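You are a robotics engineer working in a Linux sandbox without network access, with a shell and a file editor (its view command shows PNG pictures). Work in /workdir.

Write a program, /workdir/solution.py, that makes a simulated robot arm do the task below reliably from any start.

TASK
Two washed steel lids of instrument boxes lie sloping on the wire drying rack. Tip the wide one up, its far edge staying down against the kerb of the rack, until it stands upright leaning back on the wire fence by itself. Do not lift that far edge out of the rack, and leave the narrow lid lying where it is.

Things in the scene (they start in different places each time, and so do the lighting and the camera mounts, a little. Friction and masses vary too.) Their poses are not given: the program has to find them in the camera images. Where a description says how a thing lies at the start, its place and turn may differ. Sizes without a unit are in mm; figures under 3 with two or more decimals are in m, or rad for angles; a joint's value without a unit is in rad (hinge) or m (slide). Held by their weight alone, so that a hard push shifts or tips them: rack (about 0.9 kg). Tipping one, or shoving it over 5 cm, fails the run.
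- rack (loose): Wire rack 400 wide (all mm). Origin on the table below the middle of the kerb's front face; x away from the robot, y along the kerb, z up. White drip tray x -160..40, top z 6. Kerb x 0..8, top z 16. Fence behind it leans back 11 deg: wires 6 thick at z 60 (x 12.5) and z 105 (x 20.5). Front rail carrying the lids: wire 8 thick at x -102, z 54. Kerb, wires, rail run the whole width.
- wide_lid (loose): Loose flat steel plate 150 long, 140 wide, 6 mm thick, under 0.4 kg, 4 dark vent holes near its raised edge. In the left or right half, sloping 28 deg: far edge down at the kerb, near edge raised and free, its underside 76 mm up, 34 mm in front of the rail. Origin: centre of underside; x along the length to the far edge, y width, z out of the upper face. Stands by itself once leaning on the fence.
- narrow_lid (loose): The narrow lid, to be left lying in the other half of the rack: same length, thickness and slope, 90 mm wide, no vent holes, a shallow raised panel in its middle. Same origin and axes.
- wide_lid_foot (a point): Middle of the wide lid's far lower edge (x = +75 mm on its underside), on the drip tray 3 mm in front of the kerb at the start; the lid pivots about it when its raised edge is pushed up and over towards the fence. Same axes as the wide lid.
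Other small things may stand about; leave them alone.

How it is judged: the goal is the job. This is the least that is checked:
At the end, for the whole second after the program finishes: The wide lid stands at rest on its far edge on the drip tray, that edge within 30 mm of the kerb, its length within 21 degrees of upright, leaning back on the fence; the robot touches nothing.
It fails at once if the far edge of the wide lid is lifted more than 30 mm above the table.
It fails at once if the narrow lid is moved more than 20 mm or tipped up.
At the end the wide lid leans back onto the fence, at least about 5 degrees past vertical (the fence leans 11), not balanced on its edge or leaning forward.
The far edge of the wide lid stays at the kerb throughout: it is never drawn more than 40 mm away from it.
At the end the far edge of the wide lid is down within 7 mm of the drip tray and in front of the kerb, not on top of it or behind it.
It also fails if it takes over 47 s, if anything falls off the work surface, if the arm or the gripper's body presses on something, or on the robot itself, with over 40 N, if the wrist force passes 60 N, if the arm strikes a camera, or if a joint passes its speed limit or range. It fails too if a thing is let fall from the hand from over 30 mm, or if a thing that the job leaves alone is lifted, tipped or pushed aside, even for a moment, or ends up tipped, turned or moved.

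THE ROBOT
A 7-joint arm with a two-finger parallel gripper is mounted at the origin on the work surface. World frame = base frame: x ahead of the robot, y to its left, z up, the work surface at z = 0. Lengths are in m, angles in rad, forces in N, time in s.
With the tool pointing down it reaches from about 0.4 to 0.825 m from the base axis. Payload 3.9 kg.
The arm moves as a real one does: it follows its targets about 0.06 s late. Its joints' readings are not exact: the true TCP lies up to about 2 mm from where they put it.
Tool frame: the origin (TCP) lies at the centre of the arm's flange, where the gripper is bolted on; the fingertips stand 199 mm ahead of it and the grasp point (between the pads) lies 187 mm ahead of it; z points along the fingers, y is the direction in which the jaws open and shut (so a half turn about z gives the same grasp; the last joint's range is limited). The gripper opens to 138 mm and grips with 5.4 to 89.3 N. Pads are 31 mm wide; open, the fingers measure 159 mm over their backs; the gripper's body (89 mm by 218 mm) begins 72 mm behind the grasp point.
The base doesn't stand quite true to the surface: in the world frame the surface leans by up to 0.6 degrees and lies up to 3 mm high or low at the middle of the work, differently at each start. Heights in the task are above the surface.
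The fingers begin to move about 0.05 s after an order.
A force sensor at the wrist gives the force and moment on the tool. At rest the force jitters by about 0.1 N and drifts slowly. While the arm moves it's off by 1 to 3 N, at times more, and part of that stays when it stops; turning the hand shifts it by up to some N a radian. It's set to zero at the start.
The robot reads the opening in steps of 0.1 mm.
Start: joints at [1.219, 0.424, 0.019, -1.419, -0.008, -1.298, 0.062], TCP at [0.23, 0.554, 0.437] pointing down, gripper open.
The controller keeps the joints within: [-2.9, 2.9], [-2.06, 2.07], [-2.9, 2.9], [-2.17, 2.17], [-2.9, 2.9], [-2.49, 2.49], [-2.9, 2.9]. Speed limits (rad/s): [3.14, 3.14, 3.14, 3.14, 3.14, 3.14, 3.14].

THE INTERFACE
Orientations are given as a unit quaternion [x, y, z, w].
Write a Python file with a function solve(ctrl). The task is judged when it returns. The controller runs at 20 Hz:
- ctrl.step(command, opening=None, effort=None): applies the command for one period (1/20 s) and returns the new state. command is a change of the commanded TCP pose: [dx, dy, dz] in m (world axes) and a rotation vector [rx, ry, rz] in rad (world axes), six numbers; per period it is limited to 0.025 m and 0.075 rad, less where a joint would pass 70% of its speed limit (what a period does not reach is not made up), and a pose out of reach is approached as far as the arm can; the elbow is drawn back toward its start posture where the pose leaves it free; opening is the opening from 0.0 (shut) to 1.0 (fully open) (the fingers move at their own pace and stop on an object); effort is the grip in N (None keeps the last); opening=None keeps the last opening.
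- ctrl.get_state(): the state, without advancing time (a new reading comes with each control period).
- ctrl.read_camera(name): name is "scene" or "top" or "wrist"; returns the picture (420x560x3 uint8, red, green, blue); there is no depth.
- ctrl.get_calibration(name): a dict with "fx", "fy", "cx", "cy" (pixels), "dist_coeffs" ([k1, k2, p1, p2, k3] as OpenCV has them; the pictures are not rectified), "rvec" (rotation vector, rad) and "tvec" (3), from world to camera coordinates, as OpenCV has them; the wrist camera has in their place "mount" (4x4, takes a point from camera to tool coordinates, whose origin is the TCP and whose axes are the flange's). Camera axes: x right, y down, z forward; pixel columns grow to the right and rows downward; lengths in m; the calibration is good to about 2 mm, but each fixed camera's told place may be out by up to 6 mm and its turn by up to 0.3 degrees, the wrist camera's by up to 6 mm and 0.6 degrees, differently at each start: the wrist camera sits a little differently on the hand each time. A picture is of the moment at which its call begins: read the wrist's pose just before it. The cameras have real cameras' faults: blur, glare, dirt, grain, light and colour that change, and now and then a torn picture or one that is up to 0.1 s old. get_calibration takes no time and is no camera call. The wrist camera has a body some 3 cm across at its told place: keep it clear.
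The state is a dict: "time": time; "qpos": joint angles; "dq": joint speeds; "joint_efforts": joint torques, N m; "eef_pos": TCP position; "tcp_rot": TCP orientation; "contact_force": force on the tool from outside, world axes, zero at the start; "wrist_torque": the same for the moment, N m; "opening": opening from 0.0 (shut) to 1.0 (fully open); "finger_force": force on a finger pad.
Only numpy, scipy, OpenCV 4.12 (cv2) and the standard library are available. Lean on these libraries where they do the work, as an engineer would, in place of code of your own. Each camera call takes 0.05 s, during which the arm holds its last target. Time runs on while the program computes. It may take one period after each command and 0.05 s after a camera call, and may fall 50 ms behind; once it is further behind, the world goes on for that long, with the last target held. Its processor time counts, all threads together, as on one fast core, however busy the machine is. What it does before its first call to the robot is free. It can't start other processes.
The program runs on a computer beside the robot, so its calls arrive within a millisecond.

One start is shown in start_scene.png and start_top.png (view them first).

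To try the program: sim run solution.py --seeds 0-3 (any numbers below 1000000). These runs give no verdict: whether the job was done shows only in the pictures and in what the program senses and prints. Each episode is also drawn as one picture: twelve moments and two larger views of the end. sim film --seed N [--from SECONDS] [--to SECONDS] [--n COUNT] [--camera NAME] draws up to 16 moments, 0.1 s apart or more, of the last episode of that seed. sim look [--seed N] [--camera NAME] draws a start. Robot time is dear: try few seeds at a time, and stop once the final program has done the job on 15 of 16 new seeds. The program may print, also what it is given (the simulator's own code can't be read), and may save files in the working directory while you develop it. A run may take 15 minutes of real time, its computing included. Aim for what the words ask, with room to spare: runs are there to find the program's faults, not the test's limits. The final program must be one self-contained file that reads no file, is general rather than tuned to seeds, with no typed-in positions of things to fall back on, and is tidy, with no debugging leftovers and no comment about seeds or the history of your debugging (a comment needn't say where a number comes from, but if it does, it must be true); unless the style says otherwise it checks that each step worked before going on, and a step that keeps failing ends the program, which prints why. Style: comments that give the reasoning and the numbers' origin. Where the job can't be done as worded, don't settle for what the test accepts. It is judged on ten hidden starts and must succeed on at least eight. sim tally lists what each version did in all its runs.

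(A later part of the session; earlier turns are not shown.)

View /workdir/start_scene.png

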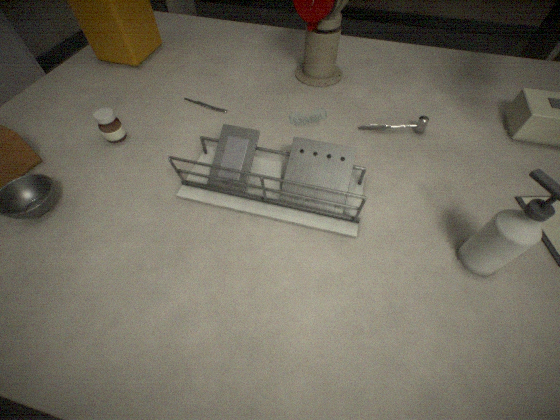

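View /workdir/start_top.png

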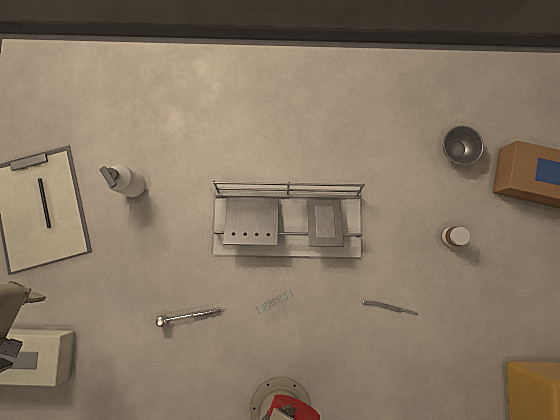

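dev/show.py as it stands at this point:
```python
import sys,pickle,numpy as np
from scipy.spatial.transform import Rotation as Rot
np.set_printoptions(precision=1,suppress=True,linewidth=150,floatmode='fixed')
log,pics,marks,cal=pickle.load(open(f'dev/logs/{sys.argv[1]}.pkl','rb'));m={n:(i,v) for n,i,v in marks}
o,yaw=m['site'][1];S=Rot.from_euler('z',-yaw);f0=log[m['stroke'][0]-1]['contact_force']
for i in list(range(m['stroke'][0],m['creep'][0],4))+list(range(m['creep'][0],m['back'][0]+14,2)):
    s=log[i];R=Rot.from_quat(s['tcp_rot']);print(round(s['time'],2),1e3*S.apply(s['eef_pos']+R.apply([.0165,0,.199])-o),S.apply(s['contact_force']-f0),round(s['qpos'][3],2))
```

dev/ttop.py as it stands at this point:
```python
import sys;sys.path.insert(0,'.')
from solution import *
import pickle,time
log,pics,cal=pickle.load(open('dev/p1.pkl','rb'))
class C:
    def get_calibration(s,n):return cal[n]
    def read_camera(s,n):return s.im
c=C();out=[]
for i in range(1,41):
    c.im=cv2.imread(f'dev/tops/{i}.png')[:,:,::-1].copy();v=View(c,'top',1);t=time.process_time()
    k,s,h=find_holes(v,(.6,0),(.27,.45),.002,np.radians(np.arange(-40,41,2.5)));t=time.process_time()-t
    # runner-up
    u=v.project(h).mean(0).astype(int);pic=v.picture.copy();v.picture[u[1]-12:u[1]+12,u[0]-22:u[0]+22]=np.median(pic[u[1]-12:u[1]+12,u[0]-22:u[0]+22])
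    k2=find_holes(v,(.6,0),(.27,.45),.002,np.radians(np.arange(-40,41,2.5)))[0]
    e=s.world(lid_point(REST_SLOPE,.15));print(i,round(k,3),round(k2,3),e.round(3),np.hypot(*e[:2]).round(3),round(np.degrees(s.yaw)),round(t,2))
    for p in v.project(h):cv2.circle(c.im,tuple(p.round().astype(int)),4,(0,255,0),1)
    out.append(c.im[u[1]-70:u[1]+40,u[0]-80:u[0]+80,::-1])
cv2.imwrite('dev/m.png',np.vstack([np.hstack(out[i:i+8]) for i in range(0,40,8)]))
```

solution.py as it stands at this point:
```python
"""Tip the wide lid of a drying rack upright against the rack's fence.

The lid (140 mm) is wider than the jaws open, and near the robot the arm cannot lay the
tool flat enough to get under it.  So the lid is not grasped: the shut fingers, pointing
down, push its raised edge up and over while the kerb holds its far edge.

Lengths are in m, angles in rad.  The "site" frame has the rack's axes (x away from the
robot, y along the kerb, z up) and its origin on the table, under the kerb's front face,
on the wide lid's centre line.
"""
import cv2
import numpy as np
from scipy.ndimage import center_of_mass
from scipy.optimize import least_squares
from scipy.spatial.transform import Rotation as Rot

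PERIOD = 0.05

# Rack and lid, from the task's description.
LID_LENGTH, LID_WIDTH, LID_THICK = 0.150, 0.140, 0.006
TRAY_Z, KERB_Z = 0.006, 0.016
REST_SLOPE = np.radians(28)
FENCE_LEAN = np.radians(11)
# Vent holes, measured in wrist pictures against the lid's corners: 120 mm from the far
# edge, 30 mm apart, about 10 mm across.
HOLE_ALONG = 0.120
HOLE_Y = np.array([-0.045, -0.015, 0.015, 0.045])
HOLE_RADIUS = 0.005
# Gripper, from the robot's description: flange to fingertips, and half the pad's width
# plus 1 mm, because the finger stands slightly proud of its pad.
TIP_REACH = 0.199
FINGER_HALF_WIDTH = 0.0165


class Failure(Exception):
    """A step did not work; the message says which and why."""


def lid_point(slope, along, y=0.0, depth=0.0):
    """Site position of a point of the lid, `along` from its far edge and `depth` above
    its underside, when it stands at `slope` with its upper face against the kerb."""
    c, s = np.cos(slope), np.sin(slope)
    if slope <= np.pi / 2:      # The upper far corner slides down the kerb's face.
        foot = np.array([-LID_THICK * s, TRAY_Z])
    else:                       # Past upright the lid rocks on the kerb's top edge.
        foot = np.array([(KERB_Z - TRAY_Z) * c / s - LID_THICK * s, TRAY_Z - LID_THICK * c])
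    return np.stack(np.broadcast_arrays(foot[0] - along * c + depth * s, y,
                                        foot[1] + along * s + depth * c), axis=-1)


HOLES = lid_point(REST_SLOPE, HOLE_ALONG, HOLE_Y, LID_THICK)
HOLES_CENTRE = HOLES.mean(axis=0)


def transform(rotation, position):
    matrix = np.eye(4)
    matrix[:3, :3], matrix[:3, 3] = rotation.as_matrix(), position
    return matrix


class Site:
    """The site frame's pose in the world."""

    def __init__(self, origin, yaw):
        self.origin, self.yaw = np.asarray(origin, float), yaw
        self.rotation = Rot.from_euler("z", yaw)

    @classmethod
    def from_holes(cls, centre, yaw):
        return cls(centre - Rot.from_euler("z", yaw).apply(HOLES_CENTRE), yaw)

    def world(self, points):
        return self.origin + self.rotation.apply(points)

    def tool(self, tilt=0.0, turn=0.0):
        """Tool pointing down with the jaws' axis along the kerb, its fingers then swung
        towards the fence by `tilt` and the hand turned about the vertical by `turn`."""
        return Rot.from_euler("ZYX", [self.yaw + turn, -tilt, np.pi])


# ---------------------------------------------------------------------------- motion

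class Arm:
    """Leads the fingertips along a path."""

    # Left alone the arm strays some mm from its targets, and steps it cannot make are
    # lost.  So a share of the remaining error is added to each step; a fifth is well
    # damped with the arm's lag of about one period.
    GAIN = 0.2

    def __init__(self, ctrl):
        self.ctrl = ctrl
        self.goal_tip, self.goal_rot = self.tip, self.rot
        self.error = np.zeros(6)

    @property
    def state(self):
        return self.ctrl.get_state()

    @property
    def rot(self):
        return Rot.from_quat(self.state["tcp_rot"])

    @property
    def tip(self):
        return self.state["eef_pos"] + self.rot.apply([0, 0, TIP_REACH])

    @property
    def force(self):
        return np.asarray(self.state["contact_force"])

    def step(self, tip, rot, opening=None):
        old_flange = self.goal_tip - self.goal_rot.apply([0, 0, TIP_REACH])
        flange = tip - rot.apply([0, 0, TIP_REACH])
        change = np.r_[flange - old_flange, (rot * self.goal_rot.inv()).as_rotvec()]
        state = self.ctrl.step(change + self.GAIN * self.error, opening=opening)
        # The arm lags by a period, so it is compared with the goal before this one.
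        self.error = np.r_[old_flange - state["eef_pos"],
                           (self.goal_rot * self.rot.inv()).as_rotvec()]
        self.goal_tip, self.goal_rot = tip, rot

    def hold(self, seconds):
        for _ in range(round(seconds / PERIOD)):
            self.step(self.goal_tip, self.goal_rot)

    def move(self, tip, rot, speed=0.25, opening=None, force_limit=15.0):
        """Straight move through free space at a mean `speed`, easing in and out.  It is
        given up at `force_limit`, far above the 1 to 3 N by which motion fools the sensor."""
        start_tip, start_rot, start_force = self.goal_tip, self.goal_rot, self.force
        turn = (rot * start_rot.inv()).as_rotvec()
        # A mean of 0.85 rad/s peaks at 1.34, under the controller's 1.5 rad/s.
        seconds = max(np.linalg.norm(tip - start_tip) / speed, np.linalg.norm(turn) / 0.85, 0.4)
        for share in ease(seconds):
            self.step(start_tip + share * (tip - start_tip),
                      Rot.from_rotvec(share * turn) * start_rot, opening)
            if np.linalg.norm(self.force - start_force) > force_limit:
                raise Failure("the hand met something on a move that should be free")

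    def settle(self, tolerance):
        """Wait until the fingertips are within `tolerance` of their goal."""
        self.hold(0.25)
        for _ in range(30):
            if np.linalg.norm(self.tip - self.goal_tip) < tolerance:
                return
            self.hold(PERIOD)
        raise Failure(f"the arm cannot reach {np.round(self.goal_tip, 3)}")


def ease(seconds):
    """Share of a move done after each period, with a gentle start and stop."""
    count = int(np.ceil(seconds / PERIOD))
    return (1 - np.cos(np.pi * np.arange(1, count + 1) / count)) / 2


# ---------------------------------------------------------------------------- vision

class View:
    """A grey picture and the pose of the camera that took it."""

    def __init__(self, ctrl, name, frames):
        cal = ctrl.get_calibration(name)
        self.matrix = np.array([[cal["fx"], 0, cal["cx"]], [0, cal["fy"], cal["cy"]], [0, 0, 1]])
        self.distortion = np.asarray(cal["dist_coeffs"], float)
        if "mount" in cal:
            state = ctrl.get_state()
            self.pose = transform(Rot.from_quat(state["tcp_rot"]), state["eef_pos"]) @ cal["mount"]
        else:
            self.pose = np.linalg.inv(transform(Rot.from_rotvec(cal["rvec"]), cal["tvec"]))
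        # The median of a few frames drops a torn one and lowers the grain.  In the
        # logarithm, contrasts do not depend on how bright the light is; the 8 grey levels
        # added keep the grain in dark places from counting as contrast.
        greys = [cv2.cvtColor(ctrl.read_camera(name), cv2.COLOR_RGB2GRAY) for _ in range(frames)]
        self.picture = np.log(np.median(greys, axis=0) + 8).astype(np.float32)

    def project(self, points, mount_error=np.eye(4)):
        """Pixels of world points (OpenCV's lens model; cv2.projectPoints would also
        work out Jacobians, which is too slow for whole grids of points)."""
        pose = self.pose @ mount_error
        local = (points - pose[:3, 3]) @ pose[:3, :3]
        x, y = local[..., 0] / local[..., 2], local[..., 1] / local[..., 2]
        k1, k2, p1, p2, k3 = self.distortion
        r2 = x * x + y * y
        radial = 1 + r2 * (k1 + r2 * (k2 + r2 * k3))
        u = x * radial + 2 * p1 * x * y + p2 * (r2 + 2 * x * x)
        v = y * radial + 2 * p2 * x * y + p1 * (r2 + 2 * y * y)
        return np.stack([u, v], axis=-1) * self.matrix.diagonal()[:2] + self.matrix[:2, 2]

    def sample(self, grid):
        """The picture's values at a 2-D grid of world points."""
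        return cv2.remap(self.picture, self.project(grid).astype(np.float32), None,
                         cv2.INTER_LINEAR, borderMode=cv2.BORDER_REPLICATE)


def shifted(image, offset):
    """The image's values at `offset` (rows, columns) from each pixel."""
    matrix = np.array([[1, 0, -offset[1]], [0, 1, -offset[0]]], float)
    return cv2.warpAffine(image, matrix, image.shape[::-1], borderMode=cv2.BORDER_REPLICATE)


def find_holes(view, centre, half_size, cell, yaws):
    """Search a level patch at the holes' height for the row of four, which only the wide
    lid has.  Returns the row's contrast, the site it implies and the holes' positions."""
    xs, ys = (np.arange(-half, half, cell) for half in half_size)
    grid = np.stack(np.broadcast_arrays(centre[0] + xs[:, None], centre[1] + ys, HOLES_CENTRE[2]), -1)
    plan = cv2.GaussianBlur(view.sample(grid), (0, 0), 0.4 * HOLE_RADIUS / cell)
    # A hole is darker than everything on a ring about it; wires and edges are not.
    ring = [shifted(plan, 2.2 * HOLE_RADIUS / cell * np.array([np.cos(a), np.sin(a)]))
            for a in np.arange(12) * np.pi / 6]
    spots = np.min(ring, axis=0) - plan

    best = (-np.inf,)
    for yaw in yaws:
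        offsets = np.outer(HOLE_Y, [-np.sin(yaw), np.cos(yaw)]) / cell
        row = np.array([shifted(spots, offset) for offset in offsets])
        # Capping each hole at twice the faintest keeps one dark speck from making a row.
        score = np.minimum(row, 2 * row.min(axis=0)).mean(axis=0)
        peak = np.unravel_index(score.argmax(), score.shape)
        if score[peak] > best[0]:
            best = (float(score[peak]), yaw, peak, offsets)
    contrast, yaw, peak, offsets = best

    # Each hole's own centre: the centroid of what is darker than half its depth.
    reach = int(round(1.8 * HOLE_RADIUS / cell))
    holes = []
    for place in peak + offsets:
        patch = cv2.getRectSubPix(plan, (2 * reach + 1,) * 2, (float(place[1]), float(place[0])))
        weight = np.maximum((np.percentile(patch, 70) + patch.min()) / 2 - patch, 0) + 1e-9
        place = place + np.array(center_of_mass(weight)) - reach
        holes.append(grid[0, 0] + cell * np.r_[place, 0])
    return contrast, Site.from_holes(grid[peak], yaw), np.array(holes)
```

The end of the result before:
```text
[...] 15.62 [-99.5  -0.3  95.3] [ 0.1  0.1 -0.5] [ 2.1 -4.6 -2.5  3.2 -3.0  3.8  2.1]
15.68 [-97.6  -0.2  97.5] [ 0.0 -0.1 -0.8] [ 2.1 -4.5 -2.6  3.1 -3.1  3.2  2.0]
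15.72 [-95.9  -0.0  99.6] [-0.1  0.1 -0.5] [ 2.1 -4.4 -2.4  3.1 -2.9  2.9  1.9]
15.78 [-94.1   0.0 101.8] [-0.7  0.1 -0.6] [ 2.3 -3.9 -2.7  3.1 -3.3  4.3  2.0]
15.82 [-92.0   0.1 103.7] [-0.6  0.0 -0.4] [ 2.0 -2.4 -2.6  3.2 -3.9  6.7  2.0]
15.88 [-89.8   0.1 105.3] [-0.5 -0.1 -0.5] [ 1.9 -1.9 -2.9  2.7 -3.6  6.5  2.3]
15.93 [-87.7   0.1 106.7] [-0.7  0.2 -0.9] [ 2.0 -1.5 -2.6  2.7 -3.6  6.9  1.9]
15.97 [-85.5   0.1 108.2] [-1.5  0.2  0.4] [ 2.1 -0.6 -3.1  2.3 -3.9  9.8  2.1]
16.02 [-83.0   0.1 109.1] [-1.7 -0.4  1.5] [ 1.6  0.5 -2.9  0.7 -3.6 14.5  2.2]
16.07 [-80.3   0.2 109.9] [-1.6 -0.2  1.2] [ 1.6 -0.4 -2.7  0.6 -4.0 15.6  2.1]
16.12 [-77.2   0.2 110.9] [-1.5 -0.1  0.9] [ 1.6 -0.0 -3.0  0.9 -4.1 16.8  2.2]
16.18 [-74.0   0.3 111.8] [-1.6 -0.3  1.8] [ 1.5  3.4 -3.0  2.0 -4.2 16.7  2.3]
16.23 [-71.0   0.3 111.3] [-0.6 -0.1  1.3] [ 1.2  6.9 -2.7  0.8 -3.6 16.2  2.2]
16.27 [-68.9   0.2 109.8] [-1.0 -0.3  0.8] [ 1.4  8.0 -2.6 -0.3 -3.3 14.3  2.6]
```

```bash
cd /workdir; python3 - <<'E'
h=open('dev/head.py').read()
h=h[:h.index('def find_holes')]
h=h.replace('''FINGER_HALF_WIDTH = 0.0165
''','''FINGER_HALF_WIDTH = 0.0165

# The last push is made just under the fence's top wire (z 105 mm): above the wire it
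# would lever the far edge away from the kerb.
PUSH_Z = 0.098
# By then the fingers are tilted, so that only their tips touch the lid and the gripper's
# body stays clear of it.  The arm can reach this tilt even at a near rack.
END_TILT = np.radians(15)
# Where the lid's underside is at that height once its upper face lies on the fence.
FENCE_X = (PUSH_Z - KERB_Z) * np.tan(FENCE_LEAN) - LID_THICK / np.cos(FENCE_LEAN)
# The fence is felt for from this far before that place to as far beyond it.
FENCE_WINDOW = 0.010

# Least contrast (in log grey levels) taken for a row of holes.  In trial pictures from
# the top camera the true row had 0.2 to 1.5.
MIN_CONTRAST = 0.1
# Another whole stroke takes some 16 s, and must end within the 47 s allowed.
LAST_RETRY_TIME = 28.0
''')
h=h.replace('''class Site:''','''def frame_points(frame, points):
    """World positions of points given in a frame (4x4)."""
    return points @ frame[:3, :3].T + frame[:3, 3]


class Site:''') if False else h
h=h.replace('''        return Rot.from_euler("ZYX", [self.yaw + turn, -tilt, np.pi])
''','''        return Rot.from_euler("ZYX", [self.yaw + turn, -tilt, np.pi])

    def pusher(self, x, z, tilt):
        """Fingertips' position and tool's turn that put the lower front edge of the shut
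        fingers, the edge that faces the lid, at (x, z) on the lid's centre line."""
        rot = self.tool(tilt)
        return self.world([x, 0, z]) - rot.apply([FINGER_HALF_WIDTH, 0, 0]), rot
''')
h=h.replace('''    def world(self, points):
        return self.origin + self.rotation.apply(points)
''','''    def world(self, points):
        return self.origin + np.asarray(points) @ self.rotation.as_matrix().T
''')
h=h.replace('''    @classmethod
    def from_holes(cls, centre, yaw):
        return cls(centre - Rot.from_euler("z", yaw).apply(HOLES_CENTRE), yaw)

''','')
h=h.replace('''HOLES = lid_point(REST_SLOPE, HOLE_ALONG, HOLE_Y, LID_THICK)
HOLES_CENTRE = HOLES.mean(axis=0)
''','''# Middle of the row of holes: on the upper face of the lying lid, and on the underside
# of the standing one.
ROW_LYING = lid_point(REST_SLOPE, HOLE_ALONG, depth=LID_THICK)
ROW_STANDING = lid_point(np.pi / 2 + FENCE_LEAN, HOLE_ALONG)
ROW_OFFSETS = np.outer(HOLE_Y, [0, 1, 0])
''')
a=h.index('def lid_point');b=h.index('# Middle of the row')
h=h[:a]+'''def lid_point(slope, along, depth=0.0):
    """Site position of a point on the lid's centre line, `along` from its far edge and
    `depth` above its underside, when the lid stands at `slope` against the kerb."""
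    c, s = np.cos(slope), np.sin(slope)
    if slope <= np.pi / 2:      # The upper far corner slides down the kerb's face.
        x, z = -LID_THICK * s, TRAY_Z
    else:                       # Past upright the lid rocks on the kerb's top edge.
        x, z = (KERB_Z - TRAY_Z) * c / s - LID_THICK * s, TRAY_Z - LID_THICK * c
    return np.array([x - along * c + depth * s, 0.0, z + along * s + depth * c])


'''+h[b:]
h=h.replace('''    def __init__(self, ctrl, name, frames):''','''    def __init__(self, ctrl, name, frames=3):''')
h=h.replace('''    def sample(self, grid):
        """The picture's values at a 2-D grid of world points."""
        return cv2.remap(self.picture, self.project(grid).astype(np.float32), None,
                         cv2.INTER_LINEAR, borderMode=cv2.BORDER_REPLICATE)
''','''    def sample(self, grid):
        """The picture's values at a 2-D grid of world points."""
        return cv2.remap(self.picture, self.project(grid).astype(np.float32), None,
                         cv2.INTER_LINEAR, borderMode=cv2.BORDER_REPLICATE)
''')
t='''def find_holes(view, centre, axes, half_size, cell, max_turn):
    """Search a flat patch for the row of four holes, which only the wide lid has.

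    The patch lies about `centre` in the xy plane of the rotation `axes`, and the row runs
    within `max_turn` of its y axis.  Returns the holes' world positions on the patch in
    order of y, or None."""
    xs, ys = (np.arange(-half, half, cell) for half in half_size)
    x_axis, y_axis = axes.as_matrix().T[:2]
    grid = centre + xs[:, None, None] * x_axis + ys[:, None] * y_axis
    plan = cv2.GaussianBlur(view.sample(grid), (0, 0), 0.4 * HOLE_RADIUS / cell)
    # A hole is darker than everything on a ring about it; wires and edges are not.
    ring = [shifted(plan, 2.2 * HOLE_RADIUS / cell * np.array([np.cos(a), np.sin(a)]))
            for a in np.arange(12) * np.pi / 6]
    spots = np.min(ring, axis=0) - plan

    contrast, places = MIN_CONTRAST, None
    for turn in np.arange(-max_turn, max_turn, 0.04):   # The outer holes move 2 mm a step.
        offsets = np.outer(HOLE_Y, [-np.sin(turn), np.cos(turn)]) / cell
        row = np.array([shifted(spots, offset) for offset in offsets])
        # Capping each hole at twice the faintest keeps one dark speck from making a row.
        score = np.minimum(row, 2 * row.min(axis=0)).mean(axis=0)
        if score.max() > contrast:
            contrast, places = score.max(), np.unravel_index(score.argmax(), score.shape) + offsets
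    if places is None:
        return None

    # Each hole's own centre: the centroid of what is darker than half its depth.
    reach = round(1.8 * HOLE_RADIUS / cell)
    for place in places:
        patch = cv2.getRectSubPix(plan, (2 * reach + 1,) * 2, (float(place[1]), float(place[0])))
        weight = np.maximum((np.percentile(patch, 70) + patch.min()) / 2 - patch, 0) + 1e-9
        place += np.array(center_of_mass(weight)) - reach
    # Real holes are evenly spaced on a line; chance spots seldom are, to within 3 mm.
    if np.abs(np.diff(places, 2, axis=0)).max() * cell > 0.003:
        return None
    return grid[0, 0] + cell * places @ [x_axis, y_axis]


def site_under(holes):
    """The site implied by the holes of the lying lid."""
    along = HOLE_Y @ holes
    turned = Site(np.zeros(3), np.arctan2(-along[0], along[1]))
    return Site(holes.mean(axis=0) - turned.world(ROW_LYING), turned.yaw)


def find_lying_holes(view, site):
    """The holes of the lying lid, within some 5 cm of where `site` puts them."""
    return find_holes(view, site.world(ROW_LYING), site.rotation, (0.06, 0.10), 0.001, 0.2)


def locate_roughly(ctrl):
    """Find the lid with a fixed camera, to about 1 cm."""
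    # The patch spans the arm's reach straight ahead.  The rack's x axis points away from
    # the robot, which settles which side of the row the far edge is on.
    centre = np.array([0.6, 0.0, ROW_LYING[2]])
    for name in ("top", "top", "scene"):
        holes = find_holes(View(ctrl, name, frames=5), centre, Rot.identity(),
                           (0.25, 0.45), 0.002, np.radians(40))
        if holes is not None:
            return site_under(holes)
    raise Failure("neither fixed camera shows the wide lid's holes")


def look_down(ctrl, arm, site, turn=0.0):
    """Wrist view of the lying lid.  With the fingertips 0.18 m up, the camera's axis
    crosses the tool's at the holes' height, so they stay in view as the hand turns."""
    arm.move(np.r_[site.world(ROW_LYING)[:2], 0.18], site.tool(turn=turn), opening=1.0)
    arm.settle(0.003)
    return View(ctrl, "wrist")


def locate_closely(ctrl, arm, rough):
    """Find the lid to about 2 mm.  Returns its site and the wrist camera's mount error.

    That error (up to 6 mm and 0.6 degrees) turns with the hand and the lid does not, so
    views at three turns of the hand tell the two apart."""
    # Cross the table at the start's height, above the things that stand about.
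    arm.move(np.r_[rough.world(ROW_LYING)[:2], arm.goal_tip[2]], rough.tool(turn=np.pi / 2))
    sightings = []
    for turn in (np.pi / 2, -np.pi / 2, 0.0):
        view = look_down(ctrl, arm, rough, turn)
        holes = find_lying_holes(view, rough)
        if holes is not None:
            sightings.append((view, view.project(holes)))
    if len(sightings) < 2:
        raise Failure("the wrist camera does not confirm the wide lid's holes")

    def unpack(p):
        return Site(p[:3], p[3]), transform(Rot.from_rotvec(p[7:]), p[4:7])

    def misses(p):
        site, mount_error = unpack(p)
        holes = site.world(ROW_LYING + ROW_OFFSETS)
        return np.ravel([view.project(holes, mount_error) - seen for view, seen in sightings])

    def residuals(p):
        # The table's height and the mount error are held to about half their stated bounds.
        return np.r_[misses(p) / 0.7, p[2] / 0.002, p[4:7] / 0.003, p[7:] / 0.005]

    fit = least_squares(residuals, np.r_[rough.origin, rough.yaw, np.zeros(6)], x_scale=0.01).x
    if np.abs(misses(fit)).max() > 4:       # Pixels; about 3 mm at the lid.
        raise Failure("the wrist views of the wide lid disagree")
    return unpack(fit)


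def locate_again(ctrl, arm, site, mount_error):
    """The site of the lid if it lies on the rail again, or None."""
    view = look_down(ctrl, arm, site)
    view.pose = view.pose @ mount_error
    holes = find_lying_holes(view, site)
    return None if holes is None else site_under(holes)


def measure_standing(ctrl, arm, site, mount_error):
    """Lean of the standing lid, and how much higher it is than on the tray, from the holes
    in its underside.  None if no lid is seen standing there."""
    arm.move(*site.pusher(-0.12, 0.20, END_TILT), speed=0.12)
    arm.settle(0.005)
    view = View(ctrl, "wrist")
    view.pose = view.pose @ mount_error
    underside = site.rotation * Rot.from_euler("y", FENCE_LEAN - np.pi / 2)
    holes = find_holes(view, site.world(ROW_STANDING), underside, (0.08, 0.08), 0.001, 0.12)
    if holes is None:
        return None
    seen = view.project(holes)

    def misses(p):      # The holes' known spacing gives their distance.
        row = p[:3] + Rot.from_euler("z", p[3]).apply(ROW_OFFSETS)
        return np.ravel(view.project(site.world(row)) - seen)

    x, _, z = least_squares(misses, np.r_[ROW_STANDING, 0], x_scale=0.01).x[:3] - ROW_STANDING
    return FENCE_LEAN + x / HOLE_ALONG, z


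# ---------------------------------------------------------------------------- the job

def stroke_path():
    """Knots (x, z, tilt) of the pushing edge, from under the raised edge to near the fence.

    The fingers start upright, hanging well below the lid's edge.  Pushed level, the flat
    lid would jam on them and shove the rack, which slides at about 4 N.  So up to a slope
    of 56 degrees they rise faster than the edge does, using up their overhang: friction
    then helps to lift, and 1 to 2 N is enough.  After that a level push will do."""
    knots = []
    for degrees in range(28, 57, 4):
        overhang = np.interp(degrees, [28, 40, 56], [0.043, 0.029, 0.022])
        # The tilt grows evenly from the very start, so the wrist's joints, which stick
        # for a moment when they start or reverse, are already moving at first touch.
        tilt = END_TILT * (degrees - 22) / 48
        x, _, z = lid_point(np.radians(degrees), LID_LENGTH)
        knots.append([x + overhang * np.sin(tilt), z - overhang * np.cos(tilt), tilt])
    # The run-up starts 7 mm clear of the lid's edge and 12 mm above the tray.
    run_up = [lid_point(REST_SLOPE, LID_LENGTH)[0] - 0.007, TRAY_Z + 0.012, 0.0]
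    return np.array([run_up, *knots, [-0.055, 0.112, END_TILT],
                     [FENCE_X - FENCE_WINDOW, PUSH_Z, END_TILT]])


def tip_up(arm, site):
    """Push the lid from the rail to just past upright."""
    knots = stroke_path()
    arm.move(*site.pusher(knots[0, 0] - 0.008, 0.12, 0.0), speed=0.12, opening=0.0)
    for _ in range(30):
        if arm.state["opening"] < 0.03:
            break
        arm.hold(PERIOD)
    else:
        raise Failure("the fingers do not shut")
    arm.move(*site.pusher(*knots[0]), speed=0.08, force_limit=8.0)
    arm.settle(0.002)

    travel = np.r_[0, np.cumsum(np.linalg.norm(np.diff(knots[:, :2], axis=0), axis=1))]
    poses = [site.pusher(*(np.interp(share * travel[-1], travel, column) for column in knots.T))
             for share in ease(travel[-1] / 0.035)]
    rest_force = arm.force
    for count, pose in enumerate(poses):
        arm.step(*pose)
        # Three times the lid's greatest weight: something is caught.
        if np.linalg.norm(arm.force - rest_force) > 12.0:
            for back in poses[count::-1]:       # Lay the lid down again rather than drop it.
                arm.step(*back)
            raise Failure("the lid jams while it is tipped")


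def press_to_fence(arm, site):
    """Creep on until the fence is felt through the lid, then let go.

    Just past upright the lid can hang on the friction of its far edge, so it is led all
    the way.  Returns whether the fence was felt."""
    arm.hold(0.3)
    rest_force, forward = arm.force, site.rotation.apply([1, 0, 0])
    felt = False
    # At 8 mm/s the sensor is good to about 0.5 N, and 1.5 N does not yet shift the rack.
    for x in np.arange(FENCE_X - FENCE_WINDOW, FENCE_X + FENCE_WINDOW, 0.008 * PERIOD):
        arm.step(*site.pusher(x, PUSH_Z, END_TILT))
        felt = (rest_force - arm.force) @ forward > 1.5
        if felt:
            break
    arm.move(*site.pusher(-0.04, PUSH_Z, END_TILT), speed=0.07)
    return felt


def stand_lid(ctrl):
    rough = locate_roughly(ctrl)
    arm = Arm(ctrl)
    site, mount_error = locate_closely(ctrl, arm, rough)
    tip_up(arm, site)
    for last_try in (False, True):
        felt = press_to_fence(arm, site)
        standing = measure_standing(ctrl, arm, site, mount_error)
        may_retry = not last_try and arm.state["time"] < LAST_RETRY_TIME

        if standing is None:
            site = locate_again(ctrl, arm, site, mount_error)
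            if site is None:
                raise Failure("the lid is seen neither standing nor lying; the fence was "
                              + ("felt" if felt else "not felt"))
            if not may_retry:
                raise Failure("the lid has fallen back onto the rail")
            tip_up(arm, site)
            continue

        lean, rise = standing
        report = (f"leaning {np.degrees(lean):.1f} degrees, {1000 * rise:+.0f} mm in height; "
                  f"the fence was {'felt' if felt else 'not felt'}")
        # The measure is good to a degree or two; on the kerb the lid would be 10 mm higher.
        if lean > FENCE_LEAN + np.radians(7) or abs(rise) > 0.007:
            raise Failure(f"the lid does not stand as it should: {report}")
        if lean > FENCE_LEAN - np.radians(3):
            return report
        if not may_retry:
            raise Failure(f"the lid stays short of the fence: {report}")
        arm.move(*site.pusher(-0.04, PUSH_Z, END_TILT), speed=0.12)
        arm.move(*site.pusher(FENCE_X - FENCE_WINDOW, PUSH_Z, END_TILT), speed=0.03)


def solve(ctrl):
    try:
        print("The wide lid stands against the fence,", stand_lid(ctrl))
    except Failure as failure:
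        print("Stopped:", failure)
'''
open('solution.py','w').write(h+t)
E
cat > dev/mk.sh <<'E'
python3 - <<'P'
s=open('solution.py').read()
s=s.replace('    rest_force = arm.force\n    for count','    arm.ctrl.mark("site",(site.origin,site.yaw));arm.ctrl.mark("stroke")\n    rest_force = arm.force\n    for count')
s=s.replace('    felt = False\n','    felt = False;arm.ctrl.mark("creep")\n')
s=s.replace('            break\n    arm.move(*site.pusher(-0.04','            break\n    arm.ctrl.mark("back");print("contact x",round(1e3*(x-FENCE_X),1))\n    arm.move(*site.pusher(-0.04')
s=s.replace('    if places is None:','    print("contrast",round(float(contrast),2))\n    if places is None:')
s=s.replace('    return unpack(fit)','    print("fit",fit.round(4),np.abs(misses(fit)).max().round(2),"rough",(rough.origin-fit[:3]).round(4));c=ctrl.get_calibration("scene");print("scenecam",-Rot.from_rotvec(c["rvec"]).inv().apply(c["tvec"]).round(2))\n    return unpack(fit)')
open('dev/t.py','w').write(s+open('dev/wrap.py').read())
P
E
python3 -c "
from solution import *
print(stroke_path().round(4),ROW_LYING,ROW_STANDING,FENCE_X)"
sh dev/mk.sh; sim run dev/t.py --seeds 36,39,15
```

```text
[[-1.423e-01  1.800e-02  0.000e+00]
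 [-1.339e-01  3.340e-02  3.270e-02]
 [-1.283e-01  4.720e-02  5.450e-02]
 [-1.223e-01  6.060e-02  7.640e-02]
 [-1.159e-01  7.360e-02  9.820e-02]
 [-1.088e-01  8.310e-02  1.200e-01]
 [-1.012e-01  9.220e-02  1.418e-01]
 [-9.320e-02  1.008e-01  1.636e-01]
 [-8.480e-02  1.087e-01  1.854e-01]
 [-5.500e-02  1.120e-01  2.618e-01]
 [-2.000e-04  9.800e-02  2.618e-01]] [-0.10595371  0.          0.06763427] [0.01506351 0.         0.12494012] 0.00982688517956163
seed 36: ran (24.17 s, 0.17 s of it while the program computed)
  peaks (forces smoothed over 0.04 s; joint_speed as a share of its limit): {'wrist_N': 3.66, 'joint_speed': 0.41}
  printed:
    contrast 1.53
    contrast 0.72
    contrast 0.69
    contrast 0.76
    fit [ 5.374e-01 -1.259e-01  3.000e-04 -7.500e-02 -1.600e-03  6.000e-04
      1.000e-03 -4.000e-04 -1.500e-03 -1.000e-04] 0.59 rough [-0.0011 -0.0005 -0.0003]
    scenecam [0.91 0.15 0.51]
    contact x 3.2
    contrast 0.8
    The wide lid stands against the fence, leaning 11.8 degrees, -0 mm in height; the fence was felt
    log 9057
seed 39: ran (12.53 s, 0.08 s of it while the program computed)
  peaks (forces smoothed over 0.04 s; joint_speed as a share of its limit): {'wrist_N': 9.98, 'joint_speed': 0.72}
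  printed:
    contrast 0.24
    contrast 0.85
    contrast 0.89
    Stopped: the arm cannot reach [0.492 0.086 0.18 ]
    log 8653
seed 15: ran (23.04 s, 0.09 s of it while the program computed)
  peaks (forces smoothed over 0.04 s; joint_speed as a share of its limit): {'wrist_N': 2.97, 'joint_speed': 0.4}
  printed:
    contrast 0.89
    contrast 0.59
    contrast 0.61
    contrast 0.46
    fit [ 0.6406  0.2121  0.0014 -0.2884  0.0045 -0.0016  0.0027  0.0024  0.0038
     -0.    ] 0.84 rough [-0.0007  0.0059 -0.0014]
    scenecam [0.9  0.11 0.51]
    contact x 3.2
    contrast 0.89
    The wide lid stands against the fence, leaning 11.3 degrees, -2 mm in height; the fence was felt
    log 0265
seed 15 drawn, picture: /workdir/pics/film_6_15.png
seed 36 drawn, picture: /workdir/pics/film_6_36.png
seed 39 drawn, picture: /workdir/pics/film_6_39.png
3 run
```

View /workdir/pics/film_6_39.png

```bash
cd /workdir; python3 - <<'E'
import pickle,numpy as np
np.set_printoptions(precision=2,suppress=True,linewidth=170,floatmode='fixed')
log,pics,marks,cal=pickle.load(open('dev/logs/8653.pkl','rb'))
for s in log[::4]:print('%.2f'%s['time'],(s['eef_pos']*1000).round(),s['qpos'],s['contact_force'])
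E
python3 dev/show.py 9057 | head -32;python3 dev/show.py 0265 | head -32
```

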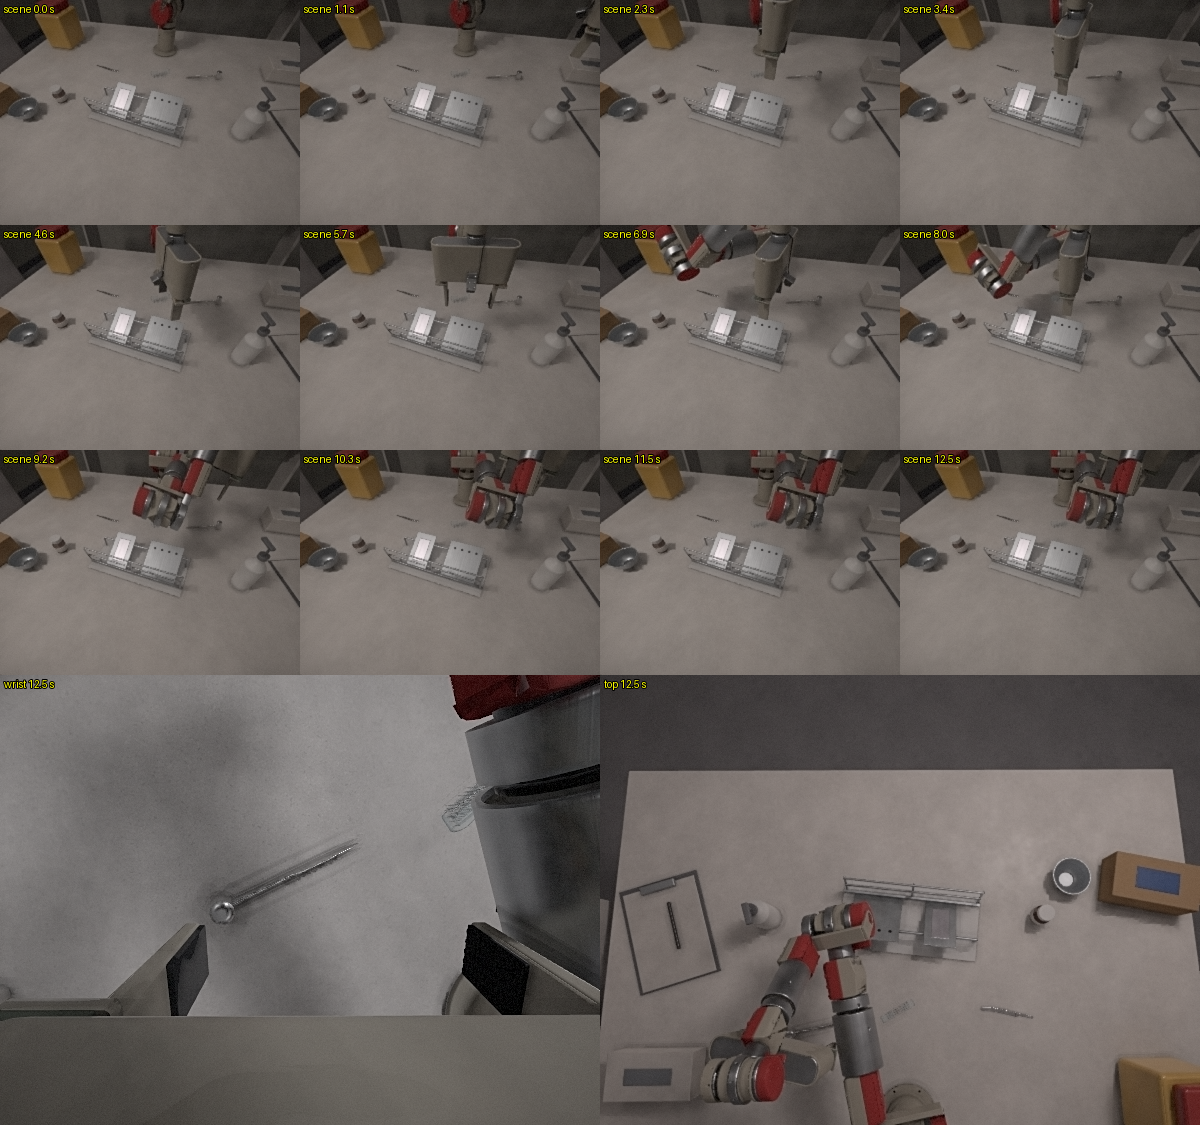

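```text
0.38 [230.00 555.00 437.00] [ 1.21  0.42  0.03 -1.42 -0.00 -1.29  0.06] [ 0.25  0.02 -0.02]
0.58 [230.00 549.00 440.00] [ 1.21  0.41  0.02 -1.43 -0.00 -1.29  0.04] [0.64 0.77 0.52]
0.78 [253.00 516.00 437.00] [ 1.17  0.38  0.00 -1.49  0.00 -1.27 -0.03] [ 0.12  0.89 -0.94]
0.98 [279.00 472.00 437.00] [ 1.11  0.33 -0.02 -1.56  0.01 -1.25 -0.13] [-1.08 -0.56  0.76]
1.18 [303.00 421.00 437.00] [ 1.04  0.28 -0.05 -1.63  0.02 -1.23 -0.28] [-2.95  1.30 -1.02]
1.38 [343.00 354.00 437.00] [ 0.94  0.24 -0.09 -1.69  0.03 -1.21 -0.46] [ 0.96 -0.28  0.06]
1.58 [380.00 287.00 437.00] [ 0.83  0.21 -0.13 -1.72  0.03 -1.21 -0.65] [0.64 0.95 0.76]
1.78 [415.00 222.00 437.00] [ 0.70  0.21 -0.17 -1.73  0.04 -1.20 -0.85] [0.35 0.99 0.08]
1.98 [445.00 161.00 436.00] [ 0.58  0.22 -0.20 -1.72  0.05 -1.21 -1.03] [ 0.81 -2.56  1.82]
2.18 [471.00 122.00 437.00] [ 0.49  0.25 -0.21 -1.69  0.05 -1.21 -1.16] [ 1.51 -1.00 -0.66]
2.38 [487.00  94.00 437.00] [ 0.42  0.26 -0.21 -1.67  0.06 -1.22 -1.25] [ 0.15 -0.01 -0.20]
2.58 [493.00  86.00 436.00] [ 0.40  0.27 -0.20 -1.66  0.06 -1.22 -1.27] [ 0.81 -0.10  0.55]
2.78 [495.00  92.00 410.00] [ 0.40  0.29 -0.19 -1.69  0.06 -1.15 -1.28] [ 0.59 -0.05 -0.65]
2.98 [493.00  88.00 378.00] [ 0.39  0.32 -0.18 -1.75  0.06 -1.08 -1.28] [-0.10  0.30 -1.87]
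3.18 [493.00  82.00 376.00] [ 0.37  0.32 -0.18 -1.75  0.06 -1.08 -1.28] [ 0.07 -0.29  0.29]
3.38 [492.00  86.00 377.00] [ 0.37  0.31 -0.16 -1.76  0.06 -1.08 -1.27] [ 0.54 -0.41  0.10]
3.73 [491.00  86.00 380.00] [ 0.36  0.31 -0.16 -1.76  0.05 -1.08 -1.28] [-0.18 -0.00 -0.21]
3.93 [492.00  84.00 379.00] [ 0.34  0.31 -0.14 -1.76  0.05 -1.08 -1.33] [ 0.30 -0.20  0.06]
4.13 [492.00  85.00 379.00] [ 0.33  0.30 -0.11 -1.76  0.04 -1.08 -1.43] [-0.45  0.05  0.06]
4.33 [492.00  86.00 379.00] [ 0.31  0.30 -0.09 -1.77  0.03 -1.08 -1.56] [0.28 0.43 0.28]
4.53 [492.00  86.00 379.00] [ 0.28  0.29 -0.05 -1.77  0.02 -1.08 -1.72] [-0.15  0.47  0.16]
4.73 [492.00  86.00 379.00] [ 0.25  0.29 -0.02 -1.78  0.01 -1.08 -1.92] [ 0.26 -0.42  0.76]
4.93 [492.00  86.00 379.00] [ 0.23  0.28  0.02 -1.78 -0.00 -1.08 -2.14] [-0.66 -0.58  0.38]
5.13 [492.00  86.00 379.00] [ 0.20  0.28  0.05 -1.79 -0.01 -1.08 -2.38] [-0.43  0.11  0.39]
5.33 [492.00  86.00 379.00] [ 0.17  0.27  0.09 -1.79 -0.03 -1.08 -2.63] [-0.03 -0.95  0.40]
5.53 [492.00  86.00 379.00] [ 0.10  0.26  0.17 -1.81 -0.05 -1.08 -2.87] [0.19 0.41 0.62]
5.73 [493.00  84.00 377.00] [-0.24  0.24  0.58 -1.87 -0.14 -1.08 -2.89] [-0.10  1.32  1.03]
5.93 [494.00  79.00 377.00] [-0.59  0.25  1.02 -1.93 -0.24 -1.11 -2.88] [-0.72 -1.42  0.43]
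6.13 [494.00  90.00 375.00] [-0.85  0.37  1.46 -1.97 -0.40 -1.17 -2.88] [0.15 0.55 1.17]
6.33 [494.00  83.00 376.00] [-0.97  0.64  1.81 -2.00 -0.63 -1.38 -2.88] [-0.33 -0.48  0.06]
6.53 [494.00  83.00 377.00] [-0.89  1.03  2.10 -2.01 -0.84 -1.75 -2.88] [-0.41 -0.48  0.30]
6.73 [491.00  89.00 377.00] [-0.74  1.33  2.34 -2.00 -0.95 -2.11 -2.89] [-0.54 -1.12  0.78]
6.93 [490.00  94.00 379.00] [-0.62  1.48  2.50 -1.99 -0.98 -2.33 -2.89] [-1.35  4.51  0.59]
7.13 [492.00  87.00 380.00] [-0.57  1.55  2.58 -1.98 -0.99 -2.45 -2.89] [-0.08 -0.39  0.26]
7.33 [492.00  85.00 381.00] [-0.56  1.57  2.61 -1.98 -0.99 -2.47 -2.89] [ 0.05 -0.35  0.36]
7.68 [493.00  85.00 380.00] [-0.56  1.58  2.61 -1.98 -0.99 -2.47 -2.89] [ 0.06 -0.49  0.02]
7.88 [488.00  85.00 380.00] [-0.55  1.58  2.62 -1.99 -0.96 -2.49 -2.88] [ 0.08 -0.18  0.16]
8.08 [460.00  94.00 381.00] [-0.53  1.58  2.66 -2.04 -0.87 -2.49 -2.88] [ 0.07 -1.55  0.74]
8.28 [421.00 107.00 383.00] [-0.49  1.58  2.73 -2.11 -0.72 -2.49 -2.88] [0.29 0.41 0.38]
8.48 [378.00 115.00 389.00] [-0.43  1.58  2.82 -2.16 -0.54 -2.48 -2.88] [ 0.75 -1.43 -1.41]
8.68 [346.00 128.00 405.00] [-0.35  1.56  2.89 -2.16 -0.36 -2.49 -2.89] [-2.62 -5.65  0.08]
8.88 [315.00 168.00 408.00] [-0.22  1.54  2.89 -2.16 -0.26 -2.49 -2.88] [-0.19 -0.73  0.27]
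9.08 [285.00 200.00 410.00] [-0.09  1.53  2.89 -2.16 -0.18 -2.49 -2.88] [-0.94 -0.75  0.42]
9.28 [254.00 232.00 410.00] [ 0.04  1.52  2.89 -2.16 -0.14 -2.49 -2.89] [-0.41 -0.07 -0.51]
9.48 [232.00 253.00 410.00] [ 0.13  1.52  2.89 -2.16 -0.13 -2.49 -2.88] [-0.41  9.61  0.19]
9.68 [224.00 261.00 410.00] [ 0.17  1.52  2.89 -2.16 -0.14 -2.49 -2.88] [0.03 2.38 0.95]
9.88 [220.00 264.00 408.00] [ 0.18  1.53  2.89 -2.17 -0.14 -2.49 -2.88] [-0.11  0.00 -0.43]
10.08 [219.00 267.00 407.00] [ 0.19  1.53  2.89 -2.17 -0.15 -2.49 -2.88] [ 0.38 -0.26  0.09]
10.28 [219.00 269.00 407.00] [ 0.19  1.53  2.89 -2.17 -0.16 -2.49 -2.88] [ 0.22 -0.16  0.01]
10.48 [218.00 269.00 407.00] [ 0.19  1.53  2.89 -2.17 -0.16 -2.49 -2.88] [ 0.19 -0.31  0.04]
10.68 [218.00 270.00 406.00] [ 0.19  1.53  2.89 -2.17 -0.16 -2.49 -2.88] [ 0.47 -0.09  0.13]
10.88 [218.00 270.00 406.00] [ 0.19  1.53  2.89 -2.17 -0.16 -2.49 -2.88] [ 0.41 -0.14  0.05]
11.08 [218.00 270.00 406.00] [ 0.20  1.53  2.89 -2.17 -0.16 -2.49 -2.88] [ 0.41 -0.10  0.03]
13.02 [-142.3   -0.1   18.0] [-0.2  0.1  0.0] -2.16
13.22 [-142.2   -0.0   18.0] [-0.0 -0.0 -0.1] -2.16
13.42 [-142.3    0.2   18.4] [-0.1 -0.2 -0.5] -2.16
13.62 [-141.0    0.3   22.7] [-0.5 -0.4 -0.4] -2.16
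13.82 [-139.0    0.3   26.7] [-0.8 -0.0 -0.8] -2.16
14.02 [-133.5   -0.2   32.1] [-0.4  0.0 -0.1] -2.15
14.22 [-131.6   -0.2   37.4] [-0.5 -0.1 -0.8] -2.15
14.42 [-129.4   -0.1   43.8] [-1.3 -0.0 -1.4] -2.15
14.62 [-126.1   -0.1   51.4] [-0.7  0.0 -1.1] -2.14
14.82 [-122.6   -0.0   59.4] [-0.8 -0.1 -1.1] -2.14
15.02 [-118.6   -0.0   68.0] [-0.7 -0.1 -1.6] -2.13
15.22 [-113.6   -0.0   76.7] [-0.7  0.5 -0.8] -2.13
15.42 [-107.3    0.0   85.0] [-0.3  0.2 -1.3] -2.12
15.62 [-100.3   -0.0   93.2] [-1.1 -0.5 -0.9] -2.11
15.82 [-93.0  -0.0 101.1] [-0.9  0.0 -0.3] -2.1
16.02 [-85.5  -0.4 108.4] [-1.0  0.4  0.3] -2.09
16.22 [-73.9  -1.0 111.5] [-1.3 -0.4  0.1] -2.09
16.42 [-63.1  -0.2 111.7] [-1.1 -0.7  0.4] -2.08
16.62 [-53.8   0.5 110.6] [-0.9  0.2  0.2] -2.08
16.82 [-44.2   0.6 108.5] [-1.0 -0.1 -0.1] -2.06
17.02 [-35.4   0.2 106.8] [-0.4 -0.3  0.0] -2.05
17.22 [-27.5  -0.0 105.1] [-0.5  0.4 -0.6] -2.03
17.42 [-21.1   0.1 103.2] [-0.6  0.1 -0.1] -2.02
17.62 [-14.9   0.1 101.6] [-0.5  0.1  0.2] -2.0
17.82 [ -9.7   0.0 100.4] [ 0.2  0.4 -0.1] -1.99
18.02 [-5.6  0.1 99.3] [-0.1 -0.0 -0.5] -1.99
18.22 [-2.7  0.3 98.5] [ 0.2 -0.1 -0.5] -1.98
18.42 [-0.8 -0.0 98.2] [ 0.2  0.0 -0.4] -1.98
18.62 [-0.3 -0.1 98.0] [-0.2  0.0 -0.3] -1.98
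18.82 [-0.1 -0.1 97.8] [-0.2 -0.2 -0.3] -1.98
18.92 [-0.1 -0.0 97.7] [-0.1 -0.2 -0.1] -1.98
19.02 [ 0.0  0.0 97.6] [-0.1 -0.3 -0.2] -1.98
11.89 [-142.4   -0.1   18.2] [-0.0 -0.2 -0.1] -1.81
12.09 [-142.4   -0.5   18.0] [-0.1 -0.1 -0.1] -1.81
12.29 [-142.2   -1.1   18.2] [-0.2 -0.3 -0.3] -1.81
12.49 [-141.7   -1.5   20.2] [-0.5 -0.1 -0.8] -1.81
12.69 [-136.4    1.1   28.4] [-0.0 -0.2 -0.2] -1.8
12.89 [-134.0    1.0   32.9] [ 0.1 -0.3 -0.6] -1.8
13.09 [-132.3    0.1   37.6] [-0.3 -0.2 -0.9] -1.8
13.29 [-129.3    0.5   43.9] [-0.7 -0.5 -1.4] -1.8
13.49 [-126.0    0.5   51.6] [-1.0  0.1 -1.7] -1.79
13.69 [-122.6    0.1   59.5] [-1.1 -0.3 -1.7] -1.79
13.89 [-118.6   -0.1   68.0] [-0.9 -0.4 -1.4] -1.78
14.09 [-113.6   -0.0   76.7] [-1.2 -0.1 -1.5] -1.78
14.29 [-107.3    0.0   85.0] [-0.4 -0.1 -1.2] -1.77
14.49 [-100.3    0.0   93.2] [-0.8 -0.1 -1.0] -1.76
14.69 [-92.8   0.0 101.1] [-0.5  0.1 -0.7] -1.76
14.89 [-85.1  -0.3 108.5] [-1.1 -0.1  0.1] -1.75
15.09 [-73.8   0.3 113.1] [-0.4 -0.6  1.0] -1.75
15.29 [-63.6   0.3 111.1] [-1.0 -0.2  0.1] -1.75
15.49 [-54.1   0.1 110.0] [-0.8 -0.8  0.7] -1.74
15.69 [-42.8  -1.6 108.9] [-0.8  0.2 -0.4] -1.73
15.89 [-34.8  -0.7 106.6] [-0.5 -0.0  0.1] -1.71
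16.09 [-29.2   1.5 104.5] [-1.2  0.3  0.4] -1.7
16.29 [-21.3   0.2 103.1] [-0.4  0.3 -0.4] -1.69
16.49 [-14.9  -0.1 101.6] [-0.5 -0.0 -0.0] -1.67
16.69 [ -9.7  -0.0 100.3] [-0.2 -0.2  0.1] -1.67
16.89 [-5.6  0.0 99.3] [ 0.1 -0.3 -0.2] -1.66
17.09 [-2.7  0.1 98.6] [-0.4 -0.2 -0.0] -1.65
17.29 [-0.8 -0.0 98.2] [-0.3 -0.2 -0.3] -1.65
17.49 [-0.2 -0.1 98.0] [-0.0 -0.3 -0.3] -1.65
17.69 [-0.3  0.0 98.0] [-0.1 -0.2 -0.3] -1.65
17.79 [-0.3  0.1 98.0] [-0.2 -0.1 -0.2] -1.65
17.89 [-0.1 -0.1 97.9] [-1.1 -0.5 -0.1] -1.65
```

```bash
cd /workdir; time (for s in $(seq 41 200); do f=$(sim look --seed $s --camera top | sed 's/picture: //'); mv $f dev/tops/$s.png; done)
cat > dev/ttop.py <<'E'
import sys;sys.path.insert(0,'.')
from solution import *
import pickle
log,pics,cal=pickle.load(open('dev/p1.pkl','rb'))
class C:
    def get_calibration(s,n):return cal['top']
    def read_camera(s,n):return s.im
c=C();out=[];rs=[]
for i in range(1,201):
    c.im=cv2.imread(f'dev/tops/{i}.png')[:,:,::-1].copy()
    try:s=locate_roughly(c)
    except Failure: print('FAIL',i);continue
    e=s.world(lid_point(REST_SLOPE,.15));rs.append((np.hypot(*e[:2]).round(3),i,e[:2].round(3),round(np.degrees(s.yaw))))
    v=View(c,'top',1);u=v.project(s.world(ROW_LYING+ROW_OFFSETS))
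    for p in u:cv2.circle(c.im,tuple(p.round().astype(int)),4,(0,255,0),1)
    u=u.mean(0).astype(int)
    if i>40:out.append(cv2.getRectSubPix(c.im,(100,80),(int(u[0]),int(u[1])-15))[:,:,::-1])
rs.sort(key=lambda r:r[0]);print(*rs[:8],*rs[-4:],sep='\n');print(min(r[3] for r in rs),max(r[3] for r in rs),min(r[2][1] for r in rs),max(r[2][1] for r in rs))
out+=[out[0]*0]*(160-len(out))
cv2.imwrite('dev/m.png',np.vstack([np.hstack(out[i:i+16]) for i in range(0,160,16)]))
log=pickle.load(open('dev/logs/9057.pkl','rb'))[0]
for s in log[200:380:12]:
    w=s['eef_pos']-Rot.from_quat(s['tcp_rot']).apply([0,0,.144])-[0,0,.234];print(round(s['time'],1),np.linalg.norm(w).round(4),s['qpos'].round(2))
E
python3 dev/ttop.py
```

View /workdir/dev/m.png

```text
FAIL 13
FAIL 123
(np.float64(0.399), 61, array([0.396, 0.045]), 7)
(np.float64(0.407), 182, array([0.407, 0.009]), -7)
(np.float64(0.409), 132, array([0.409, 0.017]), 15)
(np.float64(0.409), 180, array([ 0.4  , -0.086]), -9)
(np.float64(0.411), 167, array([0.411, 0.018]), -11)
(np.float64(0.416), 90, array([0.412, 0.057]), -3)
(np.float64(0.416), 196, array([ 0.415, -0.034]), 15)
(np.float64(0.421), 36, array([ 0.408, -0.102]), -5)
(np.float64(0.614), 112, array([0.57 , 0.227]), -17)
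(np.float64(0.615), 80, array([ 0.568, -0.236]), 2)
(np.float64(0.622), 18, array([0.603, 0.153]), -16)
(np.float64(0.634), 163, array([ 0.587, -0.24 ]), 11)
-21 17 -0.293 0.287
10.9 0.5189 [-0.12  0.2  -0.1  -1.93  0.02 -1.01 -0.16]
11.5 0.4504 [-0.1   0.18 -0.13 -2.11  0.03 -0.86 -0.17]
12.1 0.4307 [-0.07  0.28 -0.17 -2.15  0.07 -0.72 -0.21]
12.7 0.4159 [ 0.01  0.41 -0.27 -2.16  0.2  -0.59 -0.33]
13.3 0.4158 [ 0.01  0.41 -0.27 -2.16  0.2  -0.59 -0.33]
13.9 0.4178 [ 0.02  0.39 -0.28 -2.16  0.19 -0.59 -0.33]
14.5 0.4212 [ 0.03  0.35 -0.29 -2.15  0.19 -0.61 -0.32]
15.1 0.428 [ 0.04  0.3  -0.3  -2.13  0.18 -0.63 -0.3 ]
15.7 0.4375 [ 0.05  0.26 -0.3  -2.1   0.17 -0.64 -0.3 ]
16.3 0.4443 [ 0.04  0.25 -0.29 -2.09  0.2  -0.59 -0.31]
16.9 0.4565 [ 0.02  0.29 -0.27 -2.05  0.22 -0.56 -0.33]
17.5 0.4739 [ 0.01  0.33 -0.26 -2.01  0.23 -0.56 -0.33]
18.1 0.4847 [-0.    0.36 -0.24 -1.98  0.23 -0.56 -0.32]
18.7 0.4879 [-0.01  0.36 -0.23 -1.98  0.22 -0.56 -0.32]
19.3 0.4902 [-0.01  0.36 -0.22 -1.97  0.22 -0.56 -0.31]

real	7m46.535s
user	0m6.116s
sys	0m1.976s
```

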